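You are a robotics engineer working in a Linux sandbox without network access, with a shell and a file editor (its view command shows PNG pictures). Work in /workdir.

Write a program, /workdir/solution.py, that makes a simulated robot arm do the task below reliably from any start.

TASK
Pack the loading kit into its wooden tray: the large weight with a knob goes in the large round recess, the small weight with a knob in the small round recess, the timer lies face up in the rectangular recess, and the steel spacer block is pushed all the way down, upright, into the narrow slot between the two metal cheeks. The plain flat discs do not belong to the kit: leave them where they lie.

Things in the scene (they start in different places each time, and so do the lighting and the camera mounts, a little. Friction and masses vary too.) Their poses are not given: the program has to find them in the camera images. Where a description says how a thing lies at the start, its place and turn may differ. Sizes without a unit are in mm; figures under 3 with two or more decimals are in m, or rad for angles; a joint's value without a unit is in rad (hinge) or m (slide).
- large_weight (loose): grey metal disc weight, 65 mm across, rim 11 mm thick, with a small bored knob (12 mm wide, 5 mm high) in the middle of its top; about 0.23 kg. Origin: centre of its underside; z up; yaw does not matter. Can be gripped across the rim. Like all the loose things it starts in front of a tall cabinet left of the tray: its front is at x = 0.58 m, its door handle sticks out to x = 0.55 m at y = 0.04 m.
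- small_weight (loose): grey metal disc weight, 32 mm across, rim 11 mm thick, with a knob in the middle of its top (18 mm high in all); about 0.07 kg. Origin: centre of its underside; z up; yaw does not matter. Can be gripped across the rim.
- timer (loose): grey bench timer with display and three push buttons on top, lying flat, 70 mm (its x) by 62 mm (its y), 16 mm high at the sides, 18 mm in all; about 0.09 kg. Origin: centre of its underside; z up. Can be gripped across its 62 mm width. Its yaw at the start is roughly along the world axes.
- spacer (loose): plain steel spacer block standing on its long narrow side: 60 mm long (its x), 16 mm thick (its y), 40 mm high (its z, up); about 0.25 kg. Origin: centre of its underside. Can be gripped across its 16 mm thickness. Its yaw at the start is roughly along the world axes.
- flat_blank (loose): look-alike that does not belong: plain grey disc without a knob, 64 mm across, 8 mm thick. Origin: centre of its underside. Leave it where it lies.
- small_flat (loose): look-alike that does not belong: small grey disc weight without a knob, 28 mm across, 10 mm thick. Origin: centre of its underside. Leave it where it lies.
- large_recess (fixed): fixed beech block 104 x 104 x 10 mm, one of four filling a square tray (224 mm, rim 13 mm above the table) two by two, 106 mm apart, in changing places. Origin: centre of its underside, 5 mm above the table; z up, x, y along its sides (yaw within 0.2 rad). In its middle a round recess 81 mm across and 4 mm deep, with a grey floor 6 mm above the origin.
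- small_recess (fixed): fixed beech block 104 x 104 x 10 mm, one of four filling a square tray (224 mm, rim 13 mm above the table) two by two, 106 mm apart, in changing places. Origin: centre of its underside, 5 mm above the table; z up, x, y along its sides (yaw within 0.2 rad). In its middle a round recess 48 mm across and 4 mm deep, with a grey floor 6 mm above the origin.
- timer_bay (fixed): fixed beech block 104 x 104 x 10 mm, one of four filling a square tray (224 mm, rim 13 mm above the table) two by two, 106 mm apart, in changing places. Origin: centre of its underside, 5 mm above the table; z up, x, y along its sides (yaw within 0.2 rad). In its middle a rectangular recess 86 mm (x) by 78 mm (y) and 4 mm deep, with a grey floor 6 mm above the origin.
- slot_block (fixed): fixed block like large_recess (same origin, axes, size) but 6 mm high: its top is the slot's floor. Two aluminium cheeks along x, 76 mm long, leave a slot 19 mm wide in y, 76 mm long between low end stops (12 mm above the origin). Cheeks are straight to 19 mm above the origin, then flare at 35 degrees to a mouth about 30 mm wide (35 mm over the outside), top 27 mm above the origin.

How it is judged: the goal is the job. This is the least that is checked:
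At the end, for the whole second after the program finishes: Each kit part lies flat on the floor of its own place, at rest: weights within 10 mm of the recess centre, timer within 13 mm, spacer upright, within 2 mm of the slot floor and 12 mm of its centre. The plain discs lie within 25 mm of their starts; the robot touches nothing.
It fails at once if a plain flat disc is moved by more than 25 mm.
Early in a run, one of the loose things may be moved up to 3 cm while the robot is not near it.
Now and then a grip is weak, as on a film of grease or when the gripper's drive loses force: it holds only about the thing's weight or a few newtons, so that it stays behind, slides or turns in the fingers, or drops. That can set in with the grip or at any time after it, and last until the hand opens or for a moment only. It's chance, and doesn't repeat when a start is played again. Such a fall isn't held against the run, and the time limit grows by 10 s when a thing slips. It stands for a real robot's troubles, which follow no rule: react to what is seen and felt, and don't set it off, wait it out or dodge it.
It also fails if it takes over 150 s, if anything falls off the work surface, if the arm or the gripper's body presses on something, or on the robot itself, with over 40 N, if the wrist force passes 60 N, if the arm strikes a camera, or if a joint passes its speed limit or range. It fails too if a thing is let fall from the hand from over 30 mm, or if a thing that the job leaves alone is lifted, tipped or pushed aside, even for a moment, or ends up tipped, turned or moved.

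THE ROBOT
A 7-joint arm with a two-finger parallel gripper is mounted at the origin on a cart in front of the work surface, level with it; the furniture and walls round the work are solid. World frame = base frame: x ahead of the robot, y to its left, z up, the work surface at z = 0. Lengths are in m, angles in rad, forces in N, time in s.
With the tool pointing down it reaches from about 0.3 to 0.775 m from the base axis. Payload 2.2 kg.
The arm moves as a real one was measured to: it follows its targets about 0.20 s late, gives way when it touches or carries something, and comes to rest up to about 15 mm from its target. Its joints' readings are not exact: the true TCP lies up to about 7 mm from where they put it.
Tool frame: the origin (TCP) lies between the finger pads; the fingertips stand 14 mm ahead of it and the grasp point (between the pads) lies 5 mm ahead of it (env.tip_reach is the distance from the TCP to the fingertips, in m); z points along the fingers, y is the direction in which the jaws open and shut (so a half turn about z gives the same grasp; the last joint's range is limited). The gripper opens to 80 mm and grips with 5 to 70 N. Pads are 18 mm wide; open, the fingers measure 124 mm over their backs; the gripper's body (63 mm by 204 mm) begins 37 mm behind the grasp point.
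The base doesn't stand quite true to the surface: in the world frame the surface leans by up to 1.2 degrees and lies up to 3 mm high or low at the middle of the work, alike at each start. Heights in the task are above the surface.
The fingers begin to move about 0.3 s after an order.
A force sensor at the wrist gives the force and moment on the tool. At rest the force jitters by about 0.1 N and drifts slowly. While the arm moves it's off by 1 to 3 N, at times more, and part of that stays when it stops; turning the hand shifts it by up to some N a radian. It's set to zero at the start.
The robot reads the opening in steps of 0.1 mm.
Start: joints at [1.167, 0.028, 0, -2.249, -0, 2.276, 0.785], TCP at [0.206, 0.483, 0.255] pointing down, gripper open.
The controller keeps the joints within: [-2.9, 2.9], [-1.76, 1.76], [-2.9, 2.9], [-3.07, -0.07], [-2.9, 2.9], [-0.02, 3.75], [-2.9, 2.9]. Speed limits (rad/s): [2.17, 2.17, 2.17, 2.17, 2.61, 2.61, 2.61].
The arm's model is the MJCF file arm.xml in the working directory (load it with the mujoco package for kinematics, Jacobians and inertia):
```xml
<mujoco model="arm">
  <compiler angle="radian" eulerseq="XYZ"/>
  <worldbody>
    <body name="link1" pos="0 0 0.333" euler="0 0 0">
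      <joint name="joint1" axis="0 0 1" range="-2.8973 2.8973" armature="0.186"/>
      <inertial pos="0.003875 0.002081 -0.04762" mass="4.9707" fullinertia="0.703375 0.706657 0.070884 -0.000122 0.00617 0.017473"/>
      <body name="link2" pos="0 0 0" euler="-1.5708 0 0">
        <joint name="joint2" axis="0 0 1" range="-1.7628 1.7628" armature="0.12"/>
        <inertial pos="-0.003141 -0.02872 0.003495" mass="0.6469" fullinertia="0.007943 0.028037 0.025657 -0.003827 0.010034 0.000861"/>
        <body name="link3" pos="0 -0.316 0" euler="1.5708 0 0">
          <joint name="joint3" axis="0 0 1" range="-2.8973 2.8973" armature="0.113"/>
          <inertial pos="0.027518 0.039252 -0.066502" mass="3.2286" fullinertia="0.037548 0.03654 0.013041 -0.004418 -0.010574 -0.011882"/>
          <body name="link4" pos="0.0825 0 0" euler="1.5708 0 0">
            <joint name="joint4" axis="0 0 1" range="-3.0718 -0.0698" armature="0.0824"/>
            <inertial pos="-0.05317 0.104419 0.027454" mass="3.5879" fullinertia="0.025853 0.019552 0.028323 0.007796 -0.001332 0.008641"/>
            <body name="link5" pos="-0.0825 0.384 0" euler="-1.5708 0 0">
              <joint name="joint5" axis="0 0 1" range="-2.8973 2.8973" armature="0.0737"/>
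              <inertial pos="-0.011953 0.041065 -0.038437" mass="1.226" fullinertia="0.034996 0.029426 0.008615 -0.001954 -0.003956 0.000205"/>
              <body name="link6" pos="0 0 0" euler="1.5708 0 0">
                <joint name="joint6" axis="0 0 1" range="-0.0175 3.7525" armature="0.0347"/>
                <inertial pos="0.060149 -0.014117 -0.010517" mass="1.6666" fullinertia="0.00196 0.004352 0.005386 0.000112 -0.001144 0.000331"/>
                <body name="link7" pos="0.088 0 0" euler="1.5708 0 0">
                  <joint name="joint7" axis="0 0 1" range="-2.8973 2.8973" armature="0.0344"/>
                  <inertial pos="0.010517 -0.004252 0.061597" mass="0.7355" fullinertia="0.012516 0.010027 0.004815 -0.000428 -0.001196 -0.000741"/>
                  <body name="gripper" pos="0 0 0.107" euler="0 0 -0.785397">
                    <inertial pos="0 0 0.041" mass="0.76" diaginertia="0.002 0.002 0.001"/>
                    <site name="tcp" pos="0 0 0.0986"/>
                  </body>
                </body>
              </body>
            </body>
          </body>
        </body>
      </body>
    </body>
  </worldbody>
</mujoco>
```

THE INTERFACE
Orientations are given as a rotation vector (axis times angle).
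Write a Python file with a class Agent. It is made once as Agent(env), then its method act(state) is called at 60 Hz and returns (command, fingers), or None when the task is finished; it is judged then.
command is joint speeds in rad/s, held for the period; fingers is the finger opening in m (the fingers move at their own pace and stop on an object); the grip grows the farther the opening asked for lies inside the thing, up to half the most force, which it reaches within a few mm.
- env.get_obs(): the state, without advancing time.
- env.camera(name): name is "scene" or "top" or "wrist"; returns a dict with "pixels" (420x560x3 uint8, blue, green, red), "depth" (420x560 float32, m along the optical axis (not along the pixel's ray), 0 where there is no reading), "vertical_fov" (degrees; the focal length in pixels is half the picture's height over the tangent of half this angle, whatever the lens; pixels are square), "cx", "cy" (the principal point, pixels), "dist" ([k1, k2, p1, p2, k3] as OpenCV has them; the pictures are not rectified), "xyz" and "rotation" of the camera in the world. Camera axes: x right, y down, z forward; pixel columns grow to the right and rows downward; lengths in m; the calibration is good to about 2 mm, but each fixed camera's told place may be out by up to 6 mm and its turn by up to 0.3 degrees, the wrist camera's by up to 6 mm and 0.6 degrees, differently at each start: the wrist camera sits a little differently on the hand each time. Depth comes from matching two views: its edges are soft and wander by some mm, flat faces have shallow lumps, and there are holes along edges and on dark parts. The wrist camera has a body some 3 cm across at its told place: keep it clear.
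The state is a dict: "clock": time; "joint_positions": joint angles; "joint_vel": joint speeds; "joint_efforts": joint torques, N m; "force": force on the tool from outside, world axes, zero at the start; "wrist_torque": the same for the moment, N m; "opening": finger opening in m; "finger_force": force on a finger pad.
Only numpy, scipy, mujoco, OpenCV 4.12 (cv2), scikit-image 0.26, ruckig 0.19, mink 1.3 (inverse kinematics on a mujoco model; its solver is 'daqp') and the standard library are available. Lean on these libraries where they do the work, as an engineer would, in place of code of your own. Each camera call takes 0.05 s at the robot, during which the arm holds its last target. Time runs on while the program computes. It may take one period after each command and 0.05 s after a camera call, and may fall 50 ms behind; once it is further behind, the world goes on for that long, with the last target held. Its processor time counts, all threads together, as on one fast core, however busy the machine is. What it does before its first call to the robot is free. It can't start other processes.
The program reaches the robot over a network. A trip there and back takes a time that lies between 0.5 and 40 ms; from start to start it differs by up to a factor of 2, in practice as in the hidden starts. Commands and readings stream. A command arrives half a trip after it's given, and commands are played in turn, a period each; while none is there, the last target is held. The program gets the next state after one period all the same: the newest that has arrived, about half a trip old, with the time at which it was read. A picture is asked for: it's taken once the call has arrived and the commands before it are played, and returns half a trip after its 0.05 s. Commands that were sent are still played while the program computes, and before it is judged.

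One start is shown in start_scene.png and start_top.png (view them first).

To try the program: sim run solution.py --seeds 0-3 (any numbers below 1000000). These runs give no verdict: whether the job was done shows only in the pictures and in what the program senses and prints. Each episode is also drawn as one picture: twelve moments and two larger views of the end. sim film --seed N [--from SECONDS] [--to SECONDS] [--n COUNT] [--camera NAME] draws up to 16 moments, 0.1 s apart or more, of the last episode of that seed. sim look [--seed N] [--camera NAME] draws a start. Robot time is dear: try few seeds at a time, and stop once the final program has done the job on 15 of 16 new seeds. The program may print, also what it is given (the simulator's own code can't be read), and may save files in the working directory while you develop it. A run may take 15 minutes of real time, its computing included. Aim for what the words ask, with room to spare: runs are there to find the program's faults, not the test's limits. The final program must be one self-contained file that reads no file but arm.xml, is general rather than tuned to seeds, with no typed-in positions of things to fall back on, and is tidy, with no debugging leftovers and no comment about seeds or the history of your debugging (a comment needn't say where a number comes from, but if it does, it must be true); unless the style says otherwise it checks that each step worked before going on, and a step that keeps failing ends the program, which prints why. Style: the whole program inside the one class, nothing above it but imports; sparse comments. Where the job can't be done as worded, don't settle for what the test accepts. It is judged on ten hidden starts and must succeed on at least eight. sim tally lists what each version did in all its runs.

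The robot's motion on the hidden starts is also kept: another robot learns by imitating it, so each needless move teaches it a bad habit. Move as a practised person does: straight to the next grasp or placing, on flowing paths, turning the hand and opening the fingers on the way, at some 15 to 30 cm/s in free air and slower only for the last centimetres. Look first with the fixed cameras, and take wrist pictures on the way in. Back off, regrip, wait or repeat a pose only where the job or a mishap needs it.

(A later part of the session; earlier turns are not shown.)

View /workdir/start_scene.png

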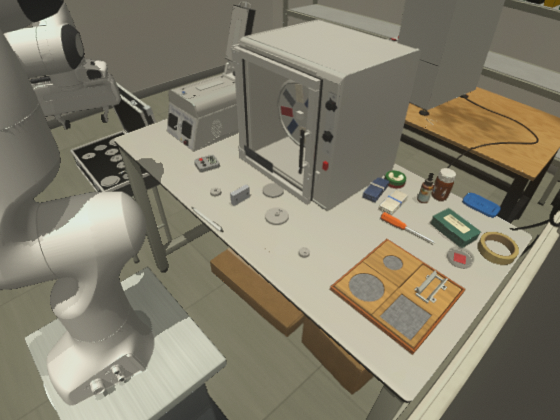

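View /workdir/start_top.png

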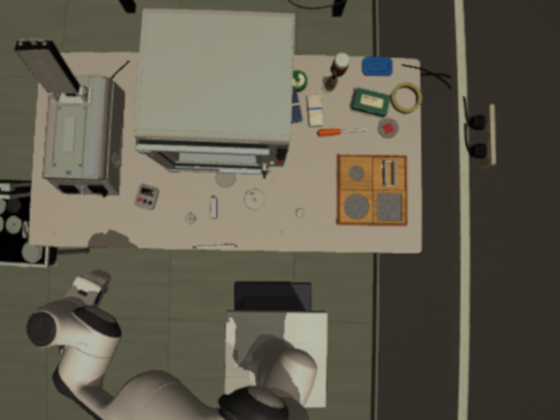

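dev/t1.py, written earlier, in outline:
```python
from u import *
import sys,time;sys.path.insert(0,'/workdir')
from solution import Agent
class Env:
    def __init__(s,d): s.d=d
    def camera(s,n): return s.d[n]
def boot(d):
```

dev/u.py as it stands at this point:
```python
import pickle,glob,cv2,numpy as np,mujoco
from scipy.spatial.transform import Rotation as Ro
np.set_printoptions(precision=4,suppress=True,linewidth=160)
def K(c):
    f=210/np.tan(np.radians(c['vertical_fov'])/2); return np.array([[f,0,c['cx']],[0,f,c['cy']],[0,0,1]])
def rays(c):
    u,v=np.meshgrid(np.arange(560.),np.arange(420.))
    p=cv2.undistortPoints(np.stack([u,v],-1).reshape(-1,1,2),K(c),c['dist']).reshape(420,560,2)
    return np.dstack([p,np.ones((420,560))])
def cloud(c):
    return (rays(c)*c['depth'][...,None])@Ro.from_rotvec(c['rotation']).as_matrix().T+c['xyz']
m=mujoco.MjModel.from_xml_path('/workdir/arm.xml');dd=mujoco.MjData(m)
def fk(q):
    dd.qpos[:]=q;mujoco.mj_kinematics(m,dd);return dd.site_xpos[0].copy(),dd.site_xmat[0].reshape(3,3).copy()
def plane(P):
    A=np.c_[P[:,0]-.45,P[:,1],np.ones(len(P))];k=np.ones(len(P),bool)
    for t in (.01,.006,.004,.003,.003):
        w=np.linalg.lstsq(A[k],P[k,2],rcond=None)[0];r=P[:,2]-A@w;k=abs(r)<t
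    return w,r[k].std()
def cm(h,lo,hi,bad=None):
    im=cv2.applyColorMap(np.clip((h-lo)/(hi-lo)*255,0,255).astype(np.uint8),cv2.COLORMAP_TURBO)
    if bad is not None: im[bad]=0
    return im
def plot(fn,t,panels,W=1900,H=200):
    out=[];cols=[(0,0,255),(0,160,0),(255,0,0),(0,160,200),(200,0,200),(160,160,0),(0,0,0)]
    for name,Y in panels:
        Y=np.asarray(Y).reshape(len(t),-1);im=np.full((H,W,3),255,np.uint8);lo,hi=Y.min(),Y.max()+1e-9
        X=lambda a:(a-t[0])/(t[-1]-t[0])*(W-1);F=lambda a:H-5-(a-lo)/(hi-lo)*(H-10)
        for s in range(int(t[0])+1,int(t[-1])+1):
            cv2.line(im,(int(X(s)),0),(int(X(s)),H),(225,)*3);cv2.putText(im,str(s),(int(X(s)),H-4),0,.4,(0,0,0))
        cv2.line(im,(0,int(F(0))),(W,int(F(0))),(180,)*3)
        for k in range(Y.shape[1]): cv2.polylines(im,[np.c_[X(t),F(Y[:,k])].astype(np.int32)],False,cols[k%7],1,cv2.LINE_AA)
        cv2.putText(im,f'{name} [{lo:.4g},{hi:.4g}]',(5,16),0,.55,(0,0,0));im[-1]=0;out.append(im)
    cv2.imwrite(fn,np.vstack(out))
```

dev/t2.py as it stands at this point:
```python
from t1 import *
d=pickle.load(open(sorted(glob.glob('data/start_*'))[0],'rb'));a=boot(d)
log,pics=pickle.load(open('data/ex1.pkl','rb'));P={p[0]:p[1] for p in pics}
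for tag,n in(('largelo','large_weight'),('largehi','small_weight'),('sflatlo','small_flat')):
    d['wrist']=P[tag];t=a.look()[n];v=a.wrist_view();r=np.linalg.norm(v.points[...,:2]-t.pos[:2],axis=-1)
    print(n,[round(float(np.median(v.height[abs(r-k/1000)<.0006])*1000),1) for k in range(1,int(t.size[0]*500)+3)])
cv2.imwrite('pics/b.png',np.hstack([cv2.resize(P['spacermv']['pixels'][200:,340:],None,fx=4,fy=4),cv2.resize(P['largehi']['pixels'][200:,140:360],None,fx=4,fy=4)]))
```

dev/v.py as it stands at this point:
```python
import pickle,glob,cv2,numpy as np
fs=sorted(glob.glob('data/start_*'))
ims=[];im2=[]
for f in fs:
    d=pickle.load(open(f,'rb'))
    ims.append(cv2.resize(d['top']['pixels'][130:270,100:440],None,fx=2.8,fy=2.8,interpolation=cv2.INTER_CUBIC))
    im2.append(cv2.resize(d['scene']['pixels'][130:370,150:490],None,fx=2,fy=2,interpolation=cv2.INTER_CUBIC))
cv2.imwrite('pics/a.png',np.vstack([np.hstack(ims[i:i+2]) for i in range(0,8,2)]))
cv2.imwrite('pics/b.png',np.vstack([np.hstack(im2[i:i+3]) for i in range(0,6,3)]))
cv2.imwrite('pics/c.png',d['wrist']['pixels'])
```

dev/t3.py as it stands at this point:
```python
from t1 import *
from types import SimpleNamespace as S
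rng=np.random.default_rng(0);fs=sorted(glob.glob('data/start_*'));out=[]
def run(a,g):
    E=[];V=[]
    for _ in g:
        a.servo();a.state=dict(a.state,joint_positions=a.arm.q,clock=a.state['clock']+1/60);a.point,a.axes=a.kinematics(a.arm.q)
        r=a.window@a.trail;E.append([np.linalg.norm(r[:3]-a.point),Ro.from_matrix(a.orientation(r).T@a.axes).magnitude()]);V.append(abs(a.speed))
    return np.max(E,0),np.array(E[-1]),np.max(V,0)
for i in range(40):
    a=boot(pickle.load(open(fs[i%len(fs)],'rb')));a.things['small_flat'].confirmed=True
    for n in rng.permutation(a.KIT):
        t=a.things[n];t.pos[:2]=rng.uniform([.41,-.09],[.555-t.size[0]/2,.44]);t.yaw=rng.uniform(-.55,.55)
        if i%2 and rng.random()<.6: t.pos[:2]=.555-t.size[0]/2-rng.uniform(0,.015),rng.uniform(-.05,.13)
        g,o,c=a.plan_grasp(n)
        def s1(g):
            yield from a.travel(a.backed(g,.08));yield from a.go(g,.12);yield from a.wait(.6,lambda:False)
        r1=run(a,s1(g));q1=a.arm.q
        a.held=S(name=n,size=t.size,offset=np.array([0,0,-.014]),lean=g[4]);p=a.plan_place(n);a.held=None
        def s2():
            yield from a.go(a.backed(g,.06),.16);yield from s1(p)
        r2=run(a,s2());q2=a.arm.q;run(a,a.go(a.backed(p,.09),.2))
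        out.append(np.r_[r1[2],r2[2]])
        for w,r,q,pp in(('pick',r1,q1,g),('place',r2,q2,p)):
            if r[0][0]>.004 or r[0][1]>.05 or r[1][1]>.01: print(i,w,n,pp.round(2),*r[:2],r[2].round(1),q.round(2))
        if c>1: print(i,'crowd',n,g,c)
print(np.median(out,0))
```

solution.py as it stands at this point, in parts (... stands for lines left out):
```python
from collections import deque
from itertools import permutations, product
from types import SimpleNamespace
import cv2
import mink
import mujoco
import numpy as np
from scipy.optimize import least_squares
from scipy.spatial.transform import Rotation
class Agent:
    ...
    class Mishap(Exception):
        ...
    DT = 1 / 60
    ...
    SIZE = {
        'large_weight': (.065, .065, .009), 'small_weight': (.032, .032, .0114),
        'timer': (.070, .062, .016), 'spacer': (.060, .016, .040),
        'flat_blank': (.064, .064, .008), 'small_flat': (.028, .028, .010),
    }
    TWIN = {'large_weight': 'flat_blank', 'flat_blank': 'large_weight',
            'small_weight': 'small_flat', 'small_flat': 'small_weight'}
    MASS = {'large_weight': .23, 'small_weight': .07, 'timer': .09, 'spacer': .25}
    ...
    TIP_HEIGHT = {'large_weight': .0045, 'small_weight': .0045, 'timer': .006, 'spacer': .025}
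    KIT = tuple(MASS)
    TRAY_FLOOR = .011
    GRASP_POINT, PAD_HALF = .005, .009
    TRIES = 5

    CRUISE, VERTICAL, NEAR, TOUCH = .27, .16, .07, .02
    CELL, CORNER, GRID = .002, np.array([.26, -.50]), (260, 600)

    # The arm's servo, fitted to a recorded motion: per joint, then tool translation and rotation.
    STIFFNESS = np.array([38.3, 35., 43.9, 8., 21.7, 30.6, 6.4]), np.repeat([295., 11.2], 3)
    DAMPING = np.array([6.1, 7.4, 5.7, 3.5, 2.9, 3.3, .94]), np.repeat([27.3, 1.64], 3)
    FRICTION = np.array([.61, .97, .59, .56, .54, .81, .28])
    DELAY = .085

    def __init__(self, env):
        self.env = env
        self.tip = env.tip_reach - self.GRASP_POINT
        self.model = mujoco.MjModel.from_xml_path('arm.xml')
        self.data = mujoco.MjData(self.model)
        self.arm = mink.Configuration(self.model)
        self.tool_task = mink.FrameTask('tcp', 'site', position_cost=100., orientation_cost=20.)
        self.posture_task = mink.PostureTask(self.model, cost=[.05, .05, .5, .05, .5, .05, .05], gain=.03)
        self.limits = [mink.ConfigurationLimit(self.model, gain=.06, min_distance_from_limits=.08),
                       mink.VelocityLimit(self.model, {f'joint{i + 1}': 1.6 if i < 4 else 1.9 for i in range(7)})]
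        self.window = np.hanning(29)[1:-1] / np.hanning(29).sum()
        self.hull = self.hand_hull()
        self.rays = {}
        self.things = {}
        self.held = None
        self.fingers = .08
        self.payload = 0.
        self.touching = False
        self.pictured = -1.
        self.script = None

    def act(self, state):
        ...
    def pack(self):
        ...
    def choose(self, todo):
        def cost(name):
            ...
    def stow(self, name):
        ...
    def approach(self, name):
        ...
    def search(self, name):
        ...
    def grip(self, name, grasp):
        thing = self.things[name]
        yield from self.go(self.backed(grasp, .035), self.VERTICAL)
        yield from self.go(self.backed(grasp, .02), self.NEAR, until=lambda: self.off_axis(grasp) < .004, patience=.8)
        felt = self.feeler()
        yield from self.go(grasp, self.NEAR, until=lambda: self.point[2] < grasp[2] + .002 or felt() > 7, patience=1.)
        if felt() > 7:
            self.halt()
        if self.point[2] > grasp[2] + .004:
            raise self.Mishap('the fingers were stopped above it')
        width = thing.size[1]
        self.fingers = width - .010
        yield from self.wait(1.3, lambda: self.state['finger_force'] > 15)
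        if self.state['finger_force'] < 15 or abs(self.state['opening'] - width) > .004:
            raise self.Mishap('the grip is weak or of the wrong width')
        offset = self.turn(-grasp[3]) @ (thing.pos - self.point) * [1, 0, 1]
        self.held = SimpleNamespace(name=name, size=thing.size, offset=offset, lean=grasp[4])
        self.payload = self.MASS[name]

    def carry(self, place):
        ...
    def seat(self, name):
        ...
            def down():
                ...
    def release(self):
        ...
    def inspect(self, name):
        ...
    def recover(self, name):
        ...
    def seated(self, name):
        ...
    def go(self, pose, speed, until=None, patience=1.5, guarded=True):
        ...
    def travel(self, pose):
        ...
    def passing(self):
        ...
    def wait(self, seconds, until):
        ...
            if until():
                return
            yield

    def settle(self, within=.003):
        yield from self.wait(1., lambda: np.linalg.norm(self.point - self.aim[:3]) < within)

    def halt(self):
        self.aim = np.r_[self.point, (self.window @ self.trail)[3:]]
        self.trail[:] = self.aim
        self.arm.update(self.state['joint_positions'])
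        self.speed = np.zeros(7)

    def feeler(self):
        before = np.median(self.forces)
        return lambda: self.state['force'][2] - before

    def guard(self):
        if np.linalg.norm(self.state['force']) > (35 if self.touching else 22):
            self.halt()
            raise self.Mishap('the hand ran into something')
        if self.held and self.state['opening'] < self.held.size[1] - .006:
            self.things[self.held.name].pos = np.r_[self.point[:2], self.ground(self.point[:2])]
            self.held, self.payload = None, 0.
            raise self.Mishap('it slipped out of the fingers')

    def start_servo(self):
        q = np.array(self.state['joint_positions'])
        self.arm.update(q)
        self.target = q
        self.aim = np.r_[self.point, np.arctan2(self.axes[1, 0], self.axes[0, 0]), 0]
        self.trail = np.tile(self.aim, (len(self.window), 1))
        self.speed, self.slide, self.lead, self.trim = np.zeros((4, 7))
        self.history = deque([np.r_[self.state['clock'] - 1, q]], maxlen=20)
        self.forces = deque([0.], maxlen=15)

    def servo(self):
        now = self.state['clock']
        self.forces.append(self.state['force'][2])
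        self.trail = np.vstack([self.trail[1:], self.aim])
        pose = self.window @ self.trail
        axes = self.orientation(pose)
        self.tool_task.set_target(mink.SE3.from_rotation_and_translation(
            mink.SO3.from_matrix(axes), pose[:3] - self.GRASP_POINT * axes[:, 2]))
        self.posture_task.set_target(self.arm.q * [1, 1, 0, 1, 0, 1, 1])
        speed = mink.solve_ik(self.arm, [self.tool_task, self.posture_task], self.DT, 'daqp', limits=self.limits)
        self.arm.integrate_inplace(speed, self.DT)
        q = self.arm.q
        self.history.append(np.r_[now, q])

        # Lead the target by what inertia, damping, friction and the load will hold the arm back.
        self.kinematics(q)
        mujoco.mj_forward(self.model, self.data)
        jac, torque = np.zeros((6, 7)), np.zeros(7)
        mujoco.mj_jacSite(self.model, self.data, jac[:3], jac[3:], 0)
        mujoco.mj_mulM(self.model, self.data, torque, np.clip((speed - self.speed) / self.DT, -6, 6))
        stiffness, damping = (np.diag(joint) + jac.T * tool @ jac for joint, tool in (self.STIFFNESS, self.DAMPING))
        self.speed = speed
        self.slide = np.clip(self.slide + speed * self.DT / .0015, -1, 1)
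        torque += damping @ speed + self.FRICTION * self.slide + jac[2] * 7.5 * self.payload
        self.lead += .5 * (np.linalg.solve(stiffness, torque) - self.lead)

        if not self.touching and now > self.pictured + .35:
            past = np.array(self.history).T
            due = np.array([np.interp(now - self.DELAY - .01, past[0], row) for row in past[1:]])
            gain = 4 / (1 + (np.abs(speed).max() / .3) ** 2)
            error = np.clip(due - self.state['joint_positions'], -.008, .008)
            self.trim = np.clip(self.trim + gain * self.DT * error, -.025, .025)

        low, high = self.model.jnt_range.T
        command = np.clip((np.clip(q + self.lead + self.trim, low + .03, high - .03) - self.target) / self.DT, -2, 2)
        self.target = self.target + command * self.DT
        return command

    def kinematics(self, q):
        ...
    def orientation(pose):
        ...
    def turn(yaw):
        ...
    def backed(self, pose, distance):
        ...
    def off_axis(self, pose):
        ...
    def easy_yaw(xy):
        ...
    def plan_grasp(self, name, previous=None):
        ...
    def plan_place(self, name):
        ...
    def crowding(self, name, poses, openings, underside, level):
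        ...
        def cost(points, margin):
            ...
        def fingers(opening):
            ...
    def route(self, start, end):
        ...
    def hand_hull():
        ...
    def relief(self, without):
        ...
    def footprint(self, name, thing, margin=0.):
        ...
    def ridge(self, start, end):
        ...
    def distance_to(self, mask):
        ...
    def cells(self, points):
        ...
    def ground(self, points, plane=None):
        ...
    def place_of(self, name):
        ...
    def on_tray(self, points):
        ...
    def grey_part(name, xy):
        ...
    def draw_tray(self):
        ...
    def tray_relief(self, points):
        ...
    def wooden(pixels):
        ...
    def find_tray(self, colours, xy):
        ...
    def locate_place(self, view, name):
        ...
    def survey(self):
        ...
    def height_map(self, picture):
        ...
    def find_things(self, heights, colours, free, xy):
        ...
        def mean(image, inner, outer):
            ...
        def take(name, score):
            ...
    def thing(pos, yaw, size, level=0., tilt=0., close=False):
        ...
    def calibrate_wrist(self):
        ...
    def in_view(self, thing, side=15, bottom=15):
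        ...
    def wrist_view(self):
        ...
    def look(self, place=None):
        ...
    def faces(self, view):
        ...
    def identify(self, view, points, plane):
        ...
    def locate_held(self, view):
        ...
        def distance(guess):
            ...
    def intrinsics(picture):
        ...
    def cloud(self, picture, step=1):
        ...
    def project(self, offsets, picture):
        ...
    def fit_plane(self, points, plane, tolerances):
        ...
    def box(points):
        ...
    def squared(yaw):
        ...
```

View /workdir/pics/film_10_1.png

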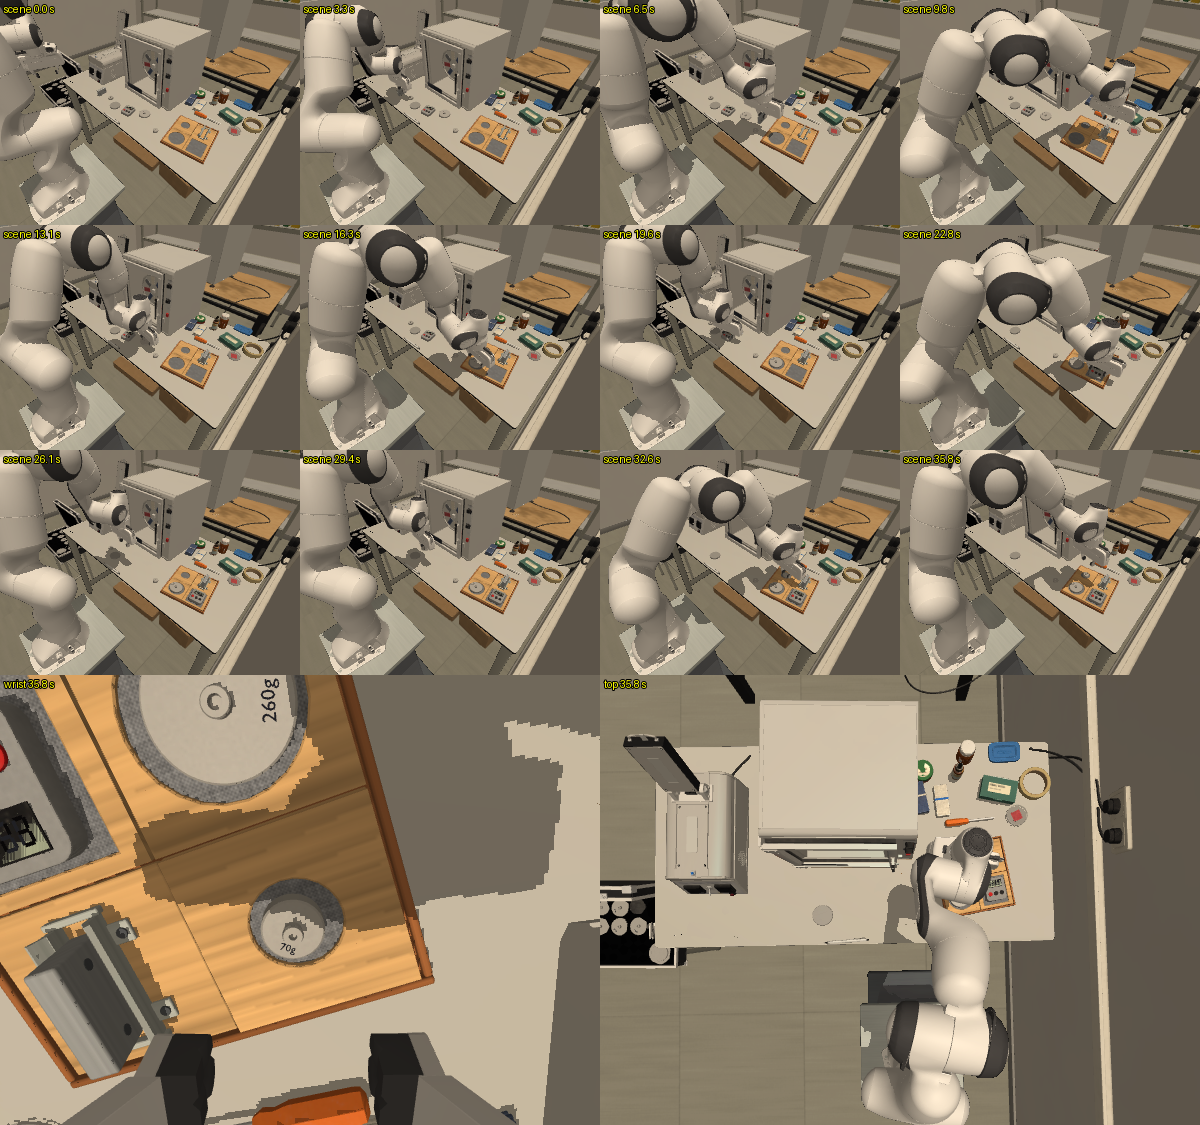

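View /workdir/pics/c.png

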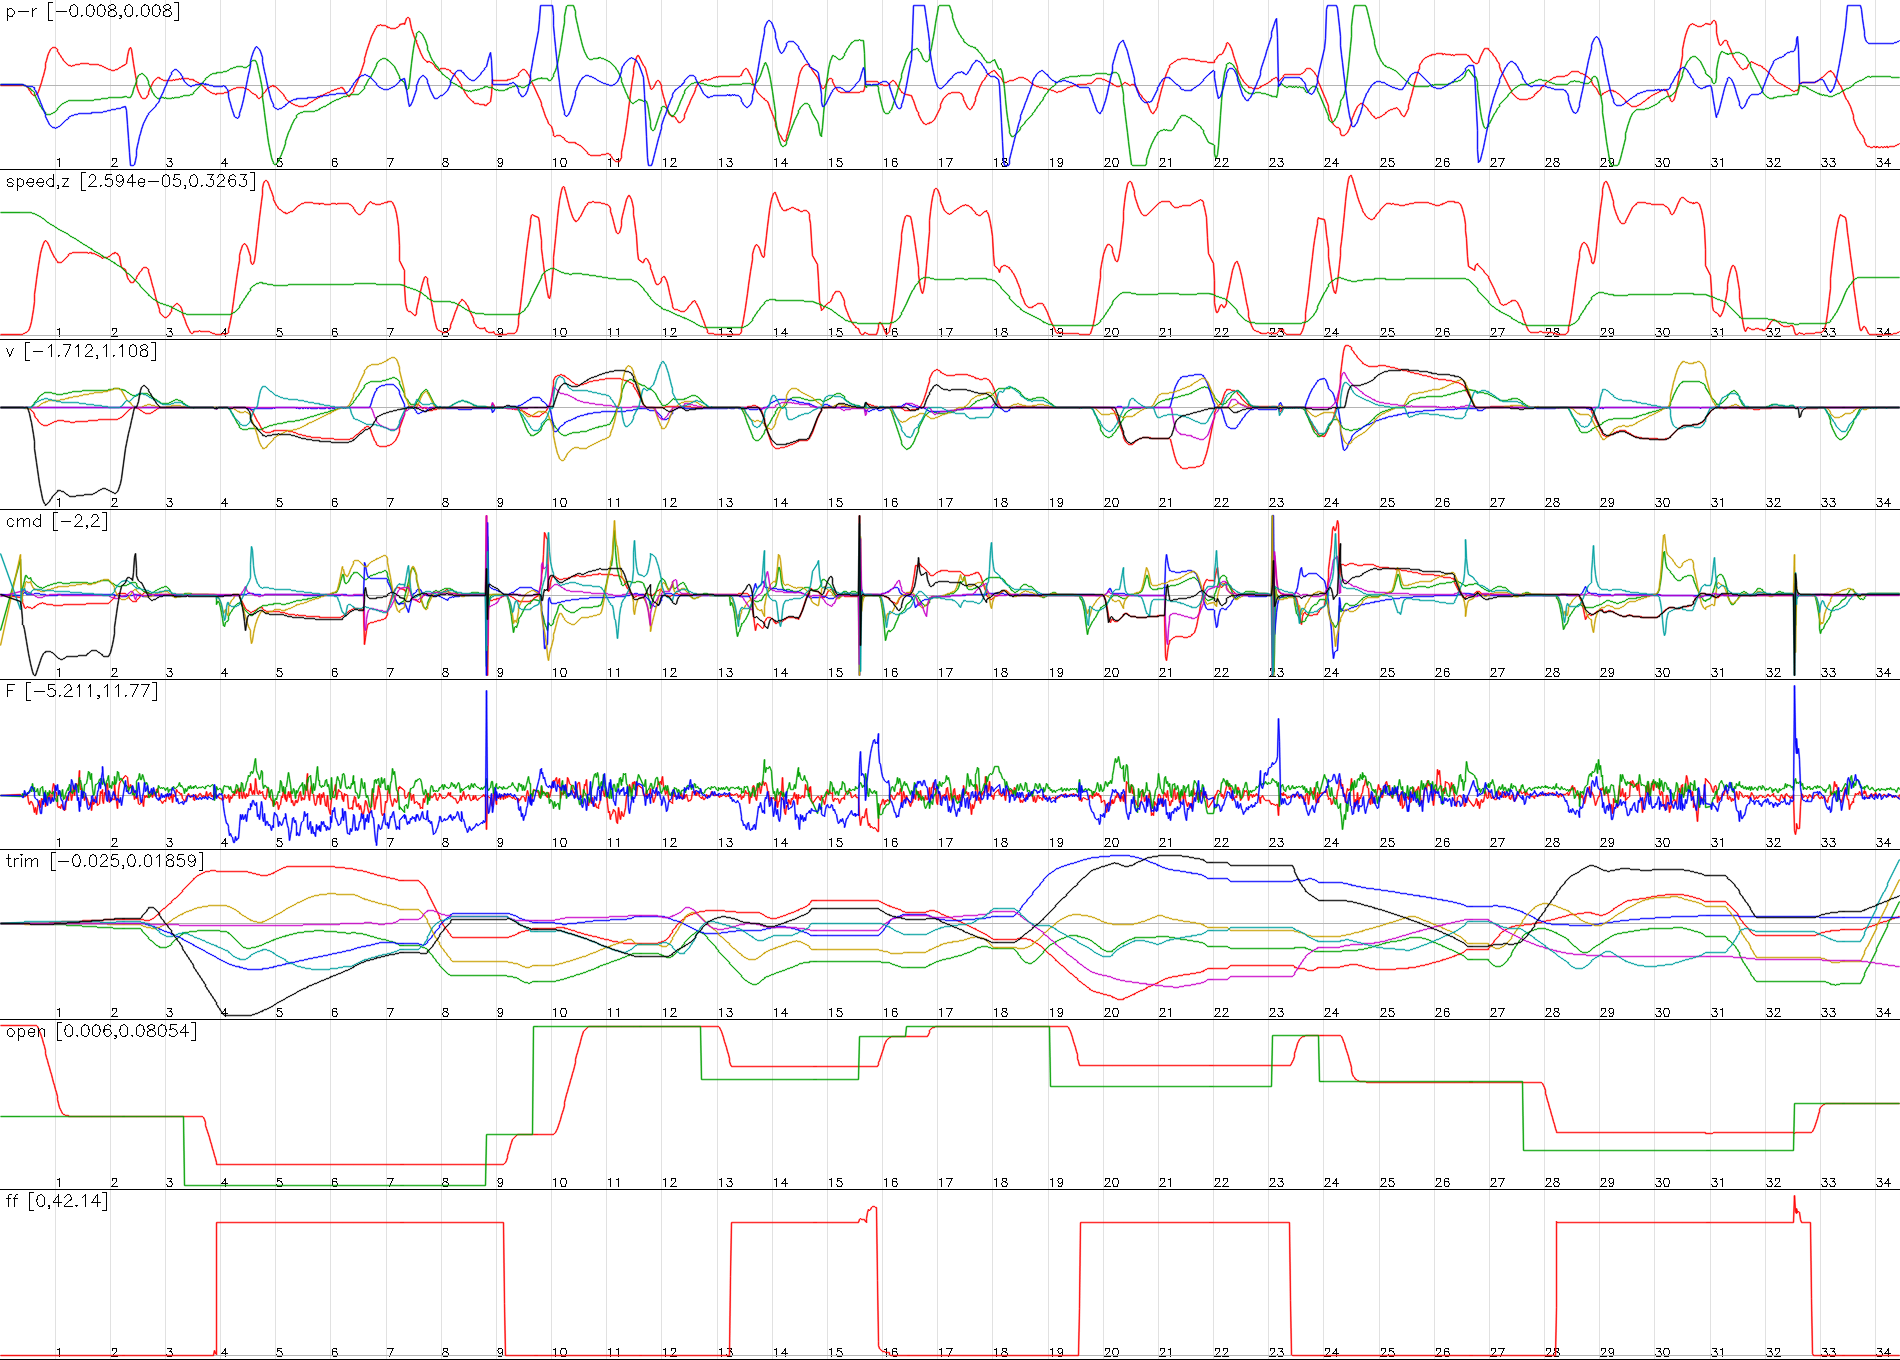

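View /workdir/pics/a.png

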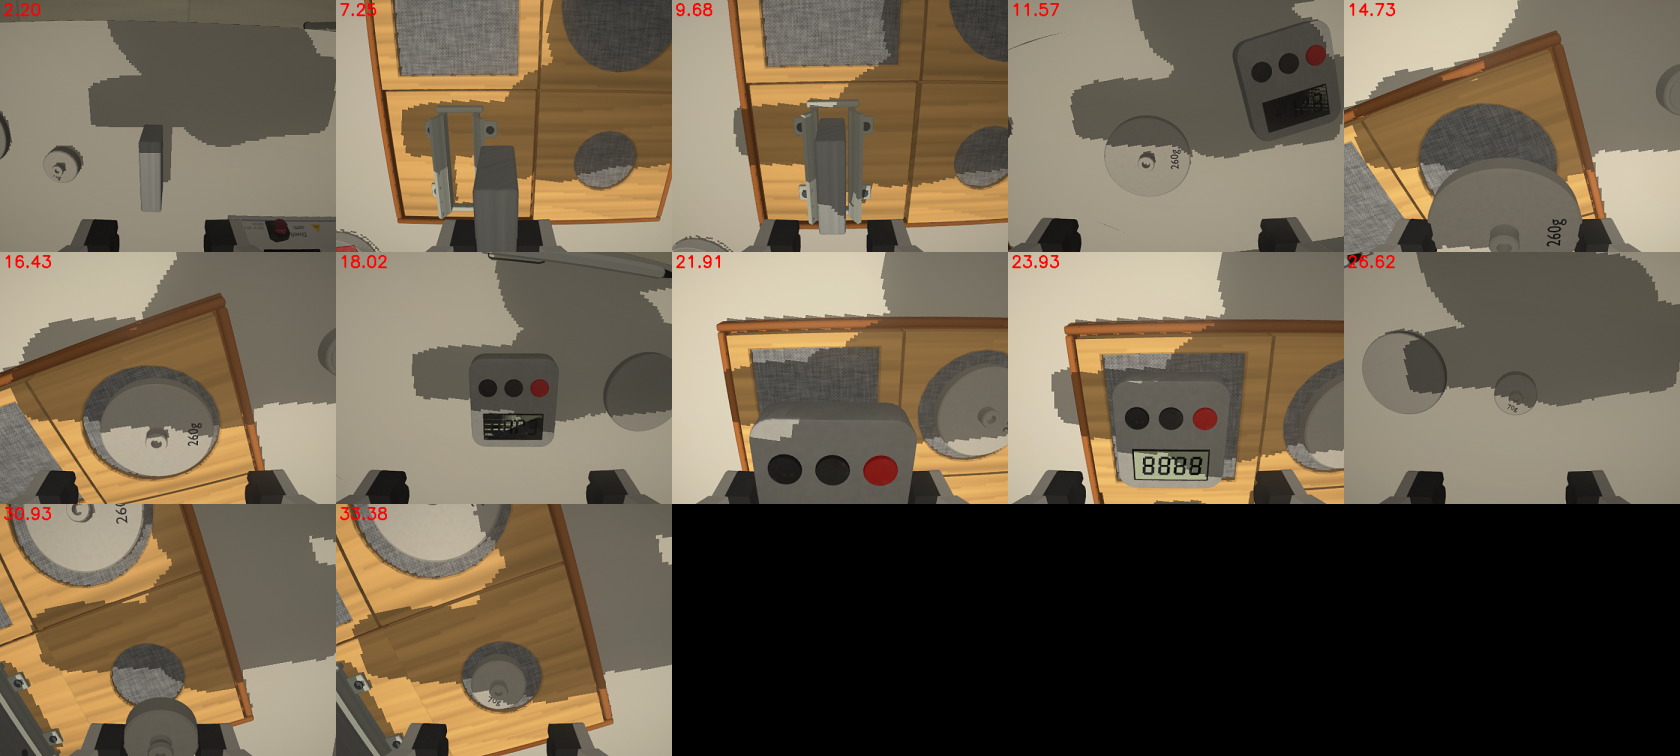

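```bash
cd /workdir; cat > dev/plant.py <<'E'
from u import *
from scipy.optimize import least_squares
class Plant:
    def __init__(s,w,q):
        s.w=w;s.m=mujoco.MjModel.from_xml_path('/workdir/arm.xml');s.m.opt.gravity[:]=0;s.m.opt.timestep=1/240;s.m.dof_frictionloss[:]=w[18:25]
        s.m.dof_solimp[:,:2]=.995;s.m.dof_solref[:,0]=.01
        s.d=mujoco.MjData(s.m);s.d.qpos[:]=q;s.J=np.zeros((6,7));s.kx=np.repeat(w[7:9],3);s.dx=np.repeat(w[16:18],3)
    def step(s,qt,load=0):
        m,d,J,w=s.m,s.d,s.J,s.w;mujoco.mj_step1(m,d);mujoco.mj_jacSite(m,d,J[:3],J[3:],0);e=qt-d.qpos
        d.qfrc_applied[:]=w[:7]*e-w[9:16]*d.qvel+J.T@(s.kx*(J@e)-s.dx*(J@d.qvel))-J[2]*load;mujoco.mj_step2(m,d)
if __name__=='__main__':
    sets=[]
    for f,T in(('data/ex1.pkl',35),(glob.glob('data/run_*.pkl')[0],34)):
        log=pickle.load(open(f,'rb'))[0];g=lambda k:np.array([l[0][k] for l in log]);t0=g('clock');q=g('joint_positions')
        qt=np.array([l[1] for l in log]) if 'ex1' in f else q[0]+np.cumsum([l[4] for l in log],0)/60
        ts=np.r_[t0[1:]-1/60,t0[-1]];t=np.arange(0,T,1/240)
        load=np.zeros(len(t))
        if 'run' in f:
            for a,b,w in((4.1,8.8,2.45),(13.4,15.55,2.25),(19.8,22.9,.9),(28.4,32.5,.7)): load[(t>a)&(t<b)]=w
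        sets.append((t,np.c_[ts,ts+1/60-1e-6].ravel(),np.stack([np.vstack([qt[:1],qt[:-1]]),qt],1).reshape(-1,7),np.array([np.interp(t,t0,x) for x in q.T]).T,load))
    def res(lw):
        w=np.exp(lw);o=[]
        for t,ts,qt,q,load in sets:
            u=np.array([np.interp(t-w[25],np.maximum.accumulate(ts),x) for x in qt.T]).T;P=Plant(w,q[0])
            for i in range(len(t)):
                if i%12==0: e=P.d.qpos-q[i];o.append(np.r_[e,4*P.J[:3]@e])
                P.step(u[i],load[i])
        return np.r_[np.ravel(o),(lw-w0)*.02]
    w0=np.log(np.r_[1.3*np.array([38.3,35,43.9,8,21.7,30.6,6.4,295,11.2,6.1,7.4,5.7,3.5,2.9,3.3,.94,27.3,1.64,.61,.97,.59,.56,.54,.81,.28]),.07])
    print(res(w0)[:-26].reshape(-1,10).std(0))
    r=least_squares(lambda x:res(w0+x-1),np.ones(26),diff_step=.01,max_nfev=9,loss='soft_l1',f_scale=.003);w=np.exp(w0+r.x-1)
    print(r.fun[:-26].reshape(-1,10).std(0));print(w[:9],w[9:18],w[18:],sep='\n');np.save('data/w.npy',w)
E
time OMP_NUM_THREADS=1 OPENBLAS_NUM_THREADS=1 python3 dev/plant.py
```

```text
[0.0028 0.0037 0.0018 0.0057 0.0018 0.0064 0.0039 0.004  0.0055 0.0047]
[0.0017 0.0032 0.0012 0.0024 0.0017 0.0032 0.002  0.0032 0.0045 0.0048]
[ 46.6576  33.7015  65.2336  19.1788  29.6466  56.0083   9.7601 310.709    9.7773]
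[ 6.849   8.8291  8.3424  4.53    3.5521  6.782   1.2001 25.1524  1.3927]
[0.7322 0.5196 0.8557 0.9259 0.7222 1.018  0.3393 0.0753]

real	0m48.072s
user	0m47.757s
sys	0m0.178s
```

```bash
cd /workdir; cat > dev/ed.py <<'E'
def edit(*pairs):
    s=open('/workdir/solution.py').read()
    for p in pairs:
        if len(p)==2:
            assert s.count(p[0])==1,(s.count(p[0]),p[0]);s=s.replace(*p)
        else:
            i=s.index(p[0]);j=s.index(p[1],i);s=s[:i]+p[2]+s[j:]
    open('/workdir/solution.py','w').write(s)
E
cat > dev/e1.py <<'E'
from ed import edit
edit(("    # The arm's servo, fitted","    def __init__","""    # The arm's servo, fitted to recorded motions: per joint, then tool translation and rotation.
    STIFFNESS = np.array([46.7, 33.7, 65.2, 19.2, 29.6, 56., 9.8]), np.repeat([311., 9.8], 3)
    DAMPING = np.array([6.8, 8.8, 8.3, 4.5, 3.6, 6.8, 1.2]), np.repeat([25.2, 1.4], 3)
    FRICTION = np.array([.73, .52, .86, .93, .72, 1.02, .34])
    DELAY = .075

"""),
("""        self.posture_task = mink.PostureTask(self.model, cost=[.05, .05, .5, .05, .5, .05, .05], gain=.03)""",
 """        self.posture_task = mink.PostureTask(self.model, cost=1.)"""),
("gain=.06, min_distance","gain=.12, min_distance"),
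("    def halt(self):","    def feeler","""    def halt(self):
        self.trail[:] = self.aim = self.window @ self.trail
        self.aim[2] = self.point[2]
        self.speed = np.zeros(7)

"""),
("""        self.speed, self.slide, self.lead, self.trim = np.zeros((4, 7))
""","""        self.speed, self.slide, self.lead = np.zeros((3, 7))
        self.error, self.trim = np.zeros((2, 6))
"""),
("""        self.posture_task.set_target(self.arm.q * [1, 1, 0, 1, 0, 1, 1])
""","""        # The elbow swings out as the last joint nears its stop, and comes back as the hand moves on.
        strain = max(-2.4 - self.arm.q[6], 0) / .3
        self.posture_task.set_cost([.05, .05, .5, .05, .5, .05, .05 + strain ** 2])
        self.posture_task.set_target(np.r_[self.arm.q[:6] * [1, 1, 0, 1, 0, 1], max(self.arm.q[6], -2.6)])
        self.posture_task.gain = min(np.linalg.norm(self.window[1:] @ np.diff(self.trail[:, :3], axis=0)) * 12, .05)
"""),
("        torque += damping @ speed","        low, high =","""        torque += damping @ speed + self.FRICTION * self.slide + jac[2] * 9.81 * self.payload
        self.lead += .5 * (np.linalg.solve(stiffness, torque) - self.lead)

        error = np.zeros(6)
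        if now > self.pictured + .3:
            past = np.array(self.history).T
            due = np.array([np.interp(now - self.DELAY - self.DT, past[0], row) for row in past[1:]])
            error = np.clip(jac @ (due - self.state['joint_positions']), -self.SLACK, self.SLACK)
        self.error += .15 * (error - self.error)
        if not self.touching:
            gain = 3 / (1 + (np.abs(speed).max() / .3) ** 2)
            self.trim = np.clip(self.trim + gain * self.DT * error, -2 * self.SLACK, 2 * self.SLACK)
        pull = np.linalg.solve(stiffness, jac.T)
        wanted = q + self.lead + pull @ np.linalg.solve(jac @ pull + 1e-5 * np.eye(6), self.trim + .7 * self.error)

"""),
("np.clip(q + self.lead + self.trim, low","np.clip(wanted, low"),
("    DELAY = .075\n","    DELAY = .075\n    SLACK = np.repeat([.005, .02], 3)\n"),
("abs(self.state['opening'] - width) > .004:","not -.006 < self.state['opening'] - width < .003:"),
("self.fingers = width - .010","self.fingers = width - .013"),
("self.held.size[1] - .006:","self.held.size[1] - .009:"),
)
E
python3 dev/e1.py
cat > dev/t4.py <<'E'
from t1 import *
from plant import Plant
from types import SimpleNamespace as S
from collections import deque
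class Rig:
    def __init__(s,a,fr=1.,delay=18):
        w=np.load('data/w.npy');w[18:25]*=fr;s.a=a;s.P=Plant(w,a.target);s.buf=deque([a.target]*delay,maxlen=delay);s.t=0;s.log=[]
    def adv(s,q0,q1):
        for k in range(4): s.P.step(s.buf[0],s.a.payload*9.81);s.buf.append(q0+(q1-q0)*(k+1)/4)
        s.t+=1/60;a=s.a;a.state=dict(a.state,joint_positions=s.P.d.qpos.copy(),clock=s.t);a.point,a.axes=a.kinematics(s.P.d.qpos)
    def pic(s):
        s.a.pictured=s.t
        for _ in range(4): s.adv(s.a.target,s.a.target)
    def run(s,g):
        a=s.a
        for _ in g:
            q0=a.target;c=a.servo();s.log.append((s.t,a.point,(a.window@a.trail)[:3],s.P.d.qvel.copy(),c,a.trim,s.P.d.qpos.copy()));s.adv(q0,a.target)
    def plot(s):
        t,p,r,v,c,tr,q=map(np.array,zip(*s.log));r=np.array([np.interp(t-.092,t,x) for x in r.T]).T
        plot('pics/c.png',t,[('e',(p-r).clip(-.008,.008)),('speed',np.c_[np.linalg.norm(np.gradient(p,t,axis=0),axis=1),p[:,2]]),('v',v),('cmd',c),('trim',tr),('q',q)])
if __name__=='__main__':
  fs=sorted(glob.glob('data/start_*'))
  for i,fr in((1,.75),(2,1.3),(3,1.),(0,1.)):
    a=boot(pickle.load(open(fs[i],'rb')));a.things['small_flat'].confirmed=True;R=Rig(a,fr)
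    def s():
      for n in a.KIT:
        g,o,c=a.plan_grasp(n);h=a.backed(g,.095);yield from a.travel(h)
        yield from a.go(a.backed(g,.05),a.VERTICAL,until=lambda:a.off_axis(h)<.012);R.pic()
        yield from a.go(a.backed(g,.035),a.VERTICAL);yield from a.go(g,a.NEAR);yield from a.wait(.8,lambda:False);e1=a.point-g[:3]
        a.held=S(name=n,size=a.things[n].size,offset=np.array([0,0,-.014]),lean=g[4]);p=a.plan_place(n);a.payload=a.MASS[n]
        yield from a.carry(p);R.pic();up=np.array([0,0,1,0,0])
        yield from a.go(p+.012*up,a.VERTICAL);yield from a.go(p+.004*up,a.NEAR);yield from a.go(p-.008*up,.02,until=lambda:a.point[2]<p[2]);print(n,e1,a.point-p[:3]);a.halt()
        a.held=None;a.payload=0;yield from a.wait(.35,lambda:False);yield from a.go(a.backed(p,.09),.2);yield from a.wait(.1,lambda:False);R.pic()
    R.run(s())
  R.plot()
E
export OMP_NUM_THREADS=1 OPENBLAS_NUM_THREADS=1; python3 dev/t4.py; python3 dev/t3.py | grep -v crowd
```

View /workdir/pics/c.png

```text
large_weight [ 0.0011 -0.0008 -0.0007] [ 0.0001  0.0007 -0.    ]
small_weight [ 0.0008  0.0018 -0.0007] [ 0.0013 -0.0019 -0.0001]
timer [ 0.0009  0.0013 -0.0005] [-0.0004 -0.0012 -0.0001]
spacer [ 0.0002  0.0013 -0.0004] [ 0.0013 -0.0003 -0.0002]
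large_weight [ 0.0009 -0.0005 -0.0005] [-0.0013 -0.0009 -0.0001]
small_weight [ 0.0004  0.0019 -0.0005] [-0.0012 -0.0008 -0.0001]
timer [ 0.0004  0.0018 -0.0004] [-0.0013 -0.0005 -0.0001]
spacer [ 0.0012  0.0002 -0.0005] [-0.0015 -0.0017 -0.0003]
large_weight [ 0.0011  0.0002 -0.0005] [-0.0008 -0.0008 -0.    ]
small_weight [ 0.0009  0.0017 -0.0008] [-0.0003 -0.0007 -0.    ]
timer [ 0.0012  0.0007 -0.0003] [-0.0012 -0.0007 -0.    ]
spacer [ 0.0002  0.0008 -0.0007] [-0.0004 -0.0003 -0.0001]
large_weight [ 0.0011 -0.0005 -0.0006] [-0.0003 -0.0011 -0.0001]
small_weight [ 0.0001  0.0004 -0.0011] [ 0.0002  0.0002 -0.0002]
timer [ 0.0005  0.0018 -0.0006] [ 0.0001 -0.0001 -0.0001]
spacer [ 0.0017 -0.0003 -0.0001] [-0.0008 -0.001  -0.    ]
3 pick small_weight [ 0.53 -0.01  0.02  3.5   0.5 ] [0.0049 0.0702] [0. 0.] [1.6 1.3 1.6 1.1 1.9 1.3 1.9] [-1.06  0.89  0.77 -2.19 -2.09  2.95 -1.25]
12 pick spacer [ 0.51 -0.02  0.03  2.67  0.5 ] [0.0059 0.1012] [0. 0.] [1.6 1.6 1.6 0.6 1.9 1.4 1.9] [ 0.71  0.67 -0.71 -2.53 -0.32  3.5  -1.36]
13 pick spacer [0.52 0.09 0.04 3.37 0.5 ] [0.0048 0.0683] [0. 0.] [1.6 0.9 1.6 1.  1.9 1.3 1.9] [-0.59  0.66  0.59 -2.21 -2.22  2.95 -0.58]
15 pick small_weight [0.53 0.05 0.02 3.16 0.5 ] [0.004  0.0571] [0. 0.] [1.6 0.9 1.6 0.9 1.9 1.3 1.9] [-0.59  0.69  0.52 -2.17 -2.22  2.89 -0.44]
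21 pick large_weight [0.43 0.41 0.01 2.31 0.  ] [0.0099 0.1119] [0. 0.] [1.6 0.6 1.5 0.6 1.9 1.1 1.9] [ 0.78  0.67 -0.02 -2.    0.03  2.67 -0.78]
35 pick spacer [0.51 0.09 0.04 2.62 0.5 ] [0.0042 0.0715] [0. 0.] [1.6 1.1 1.3 0.5 1.2 0.7 1.9] [ 1.01  0.68 -0.78 -2.47 -0.35  3.31 -1.05]
38 pick small_weight [ 0.42 -0.08  0.02  3.67  0.  ] [0.003 0.054] [0. 0.] [1.6 0.5 1.3 0.6 1.1 0.3 1.8] [-0.47  0.4   0.2  -2.58 -0.44  2.95 -2.74]
[0.6413 0.5018 0.2395 0.6065 0.135  0.4077 0.6779 0.6122 0.4744 0.1475 0.6101 0.1065 0.366  0.5222]
```

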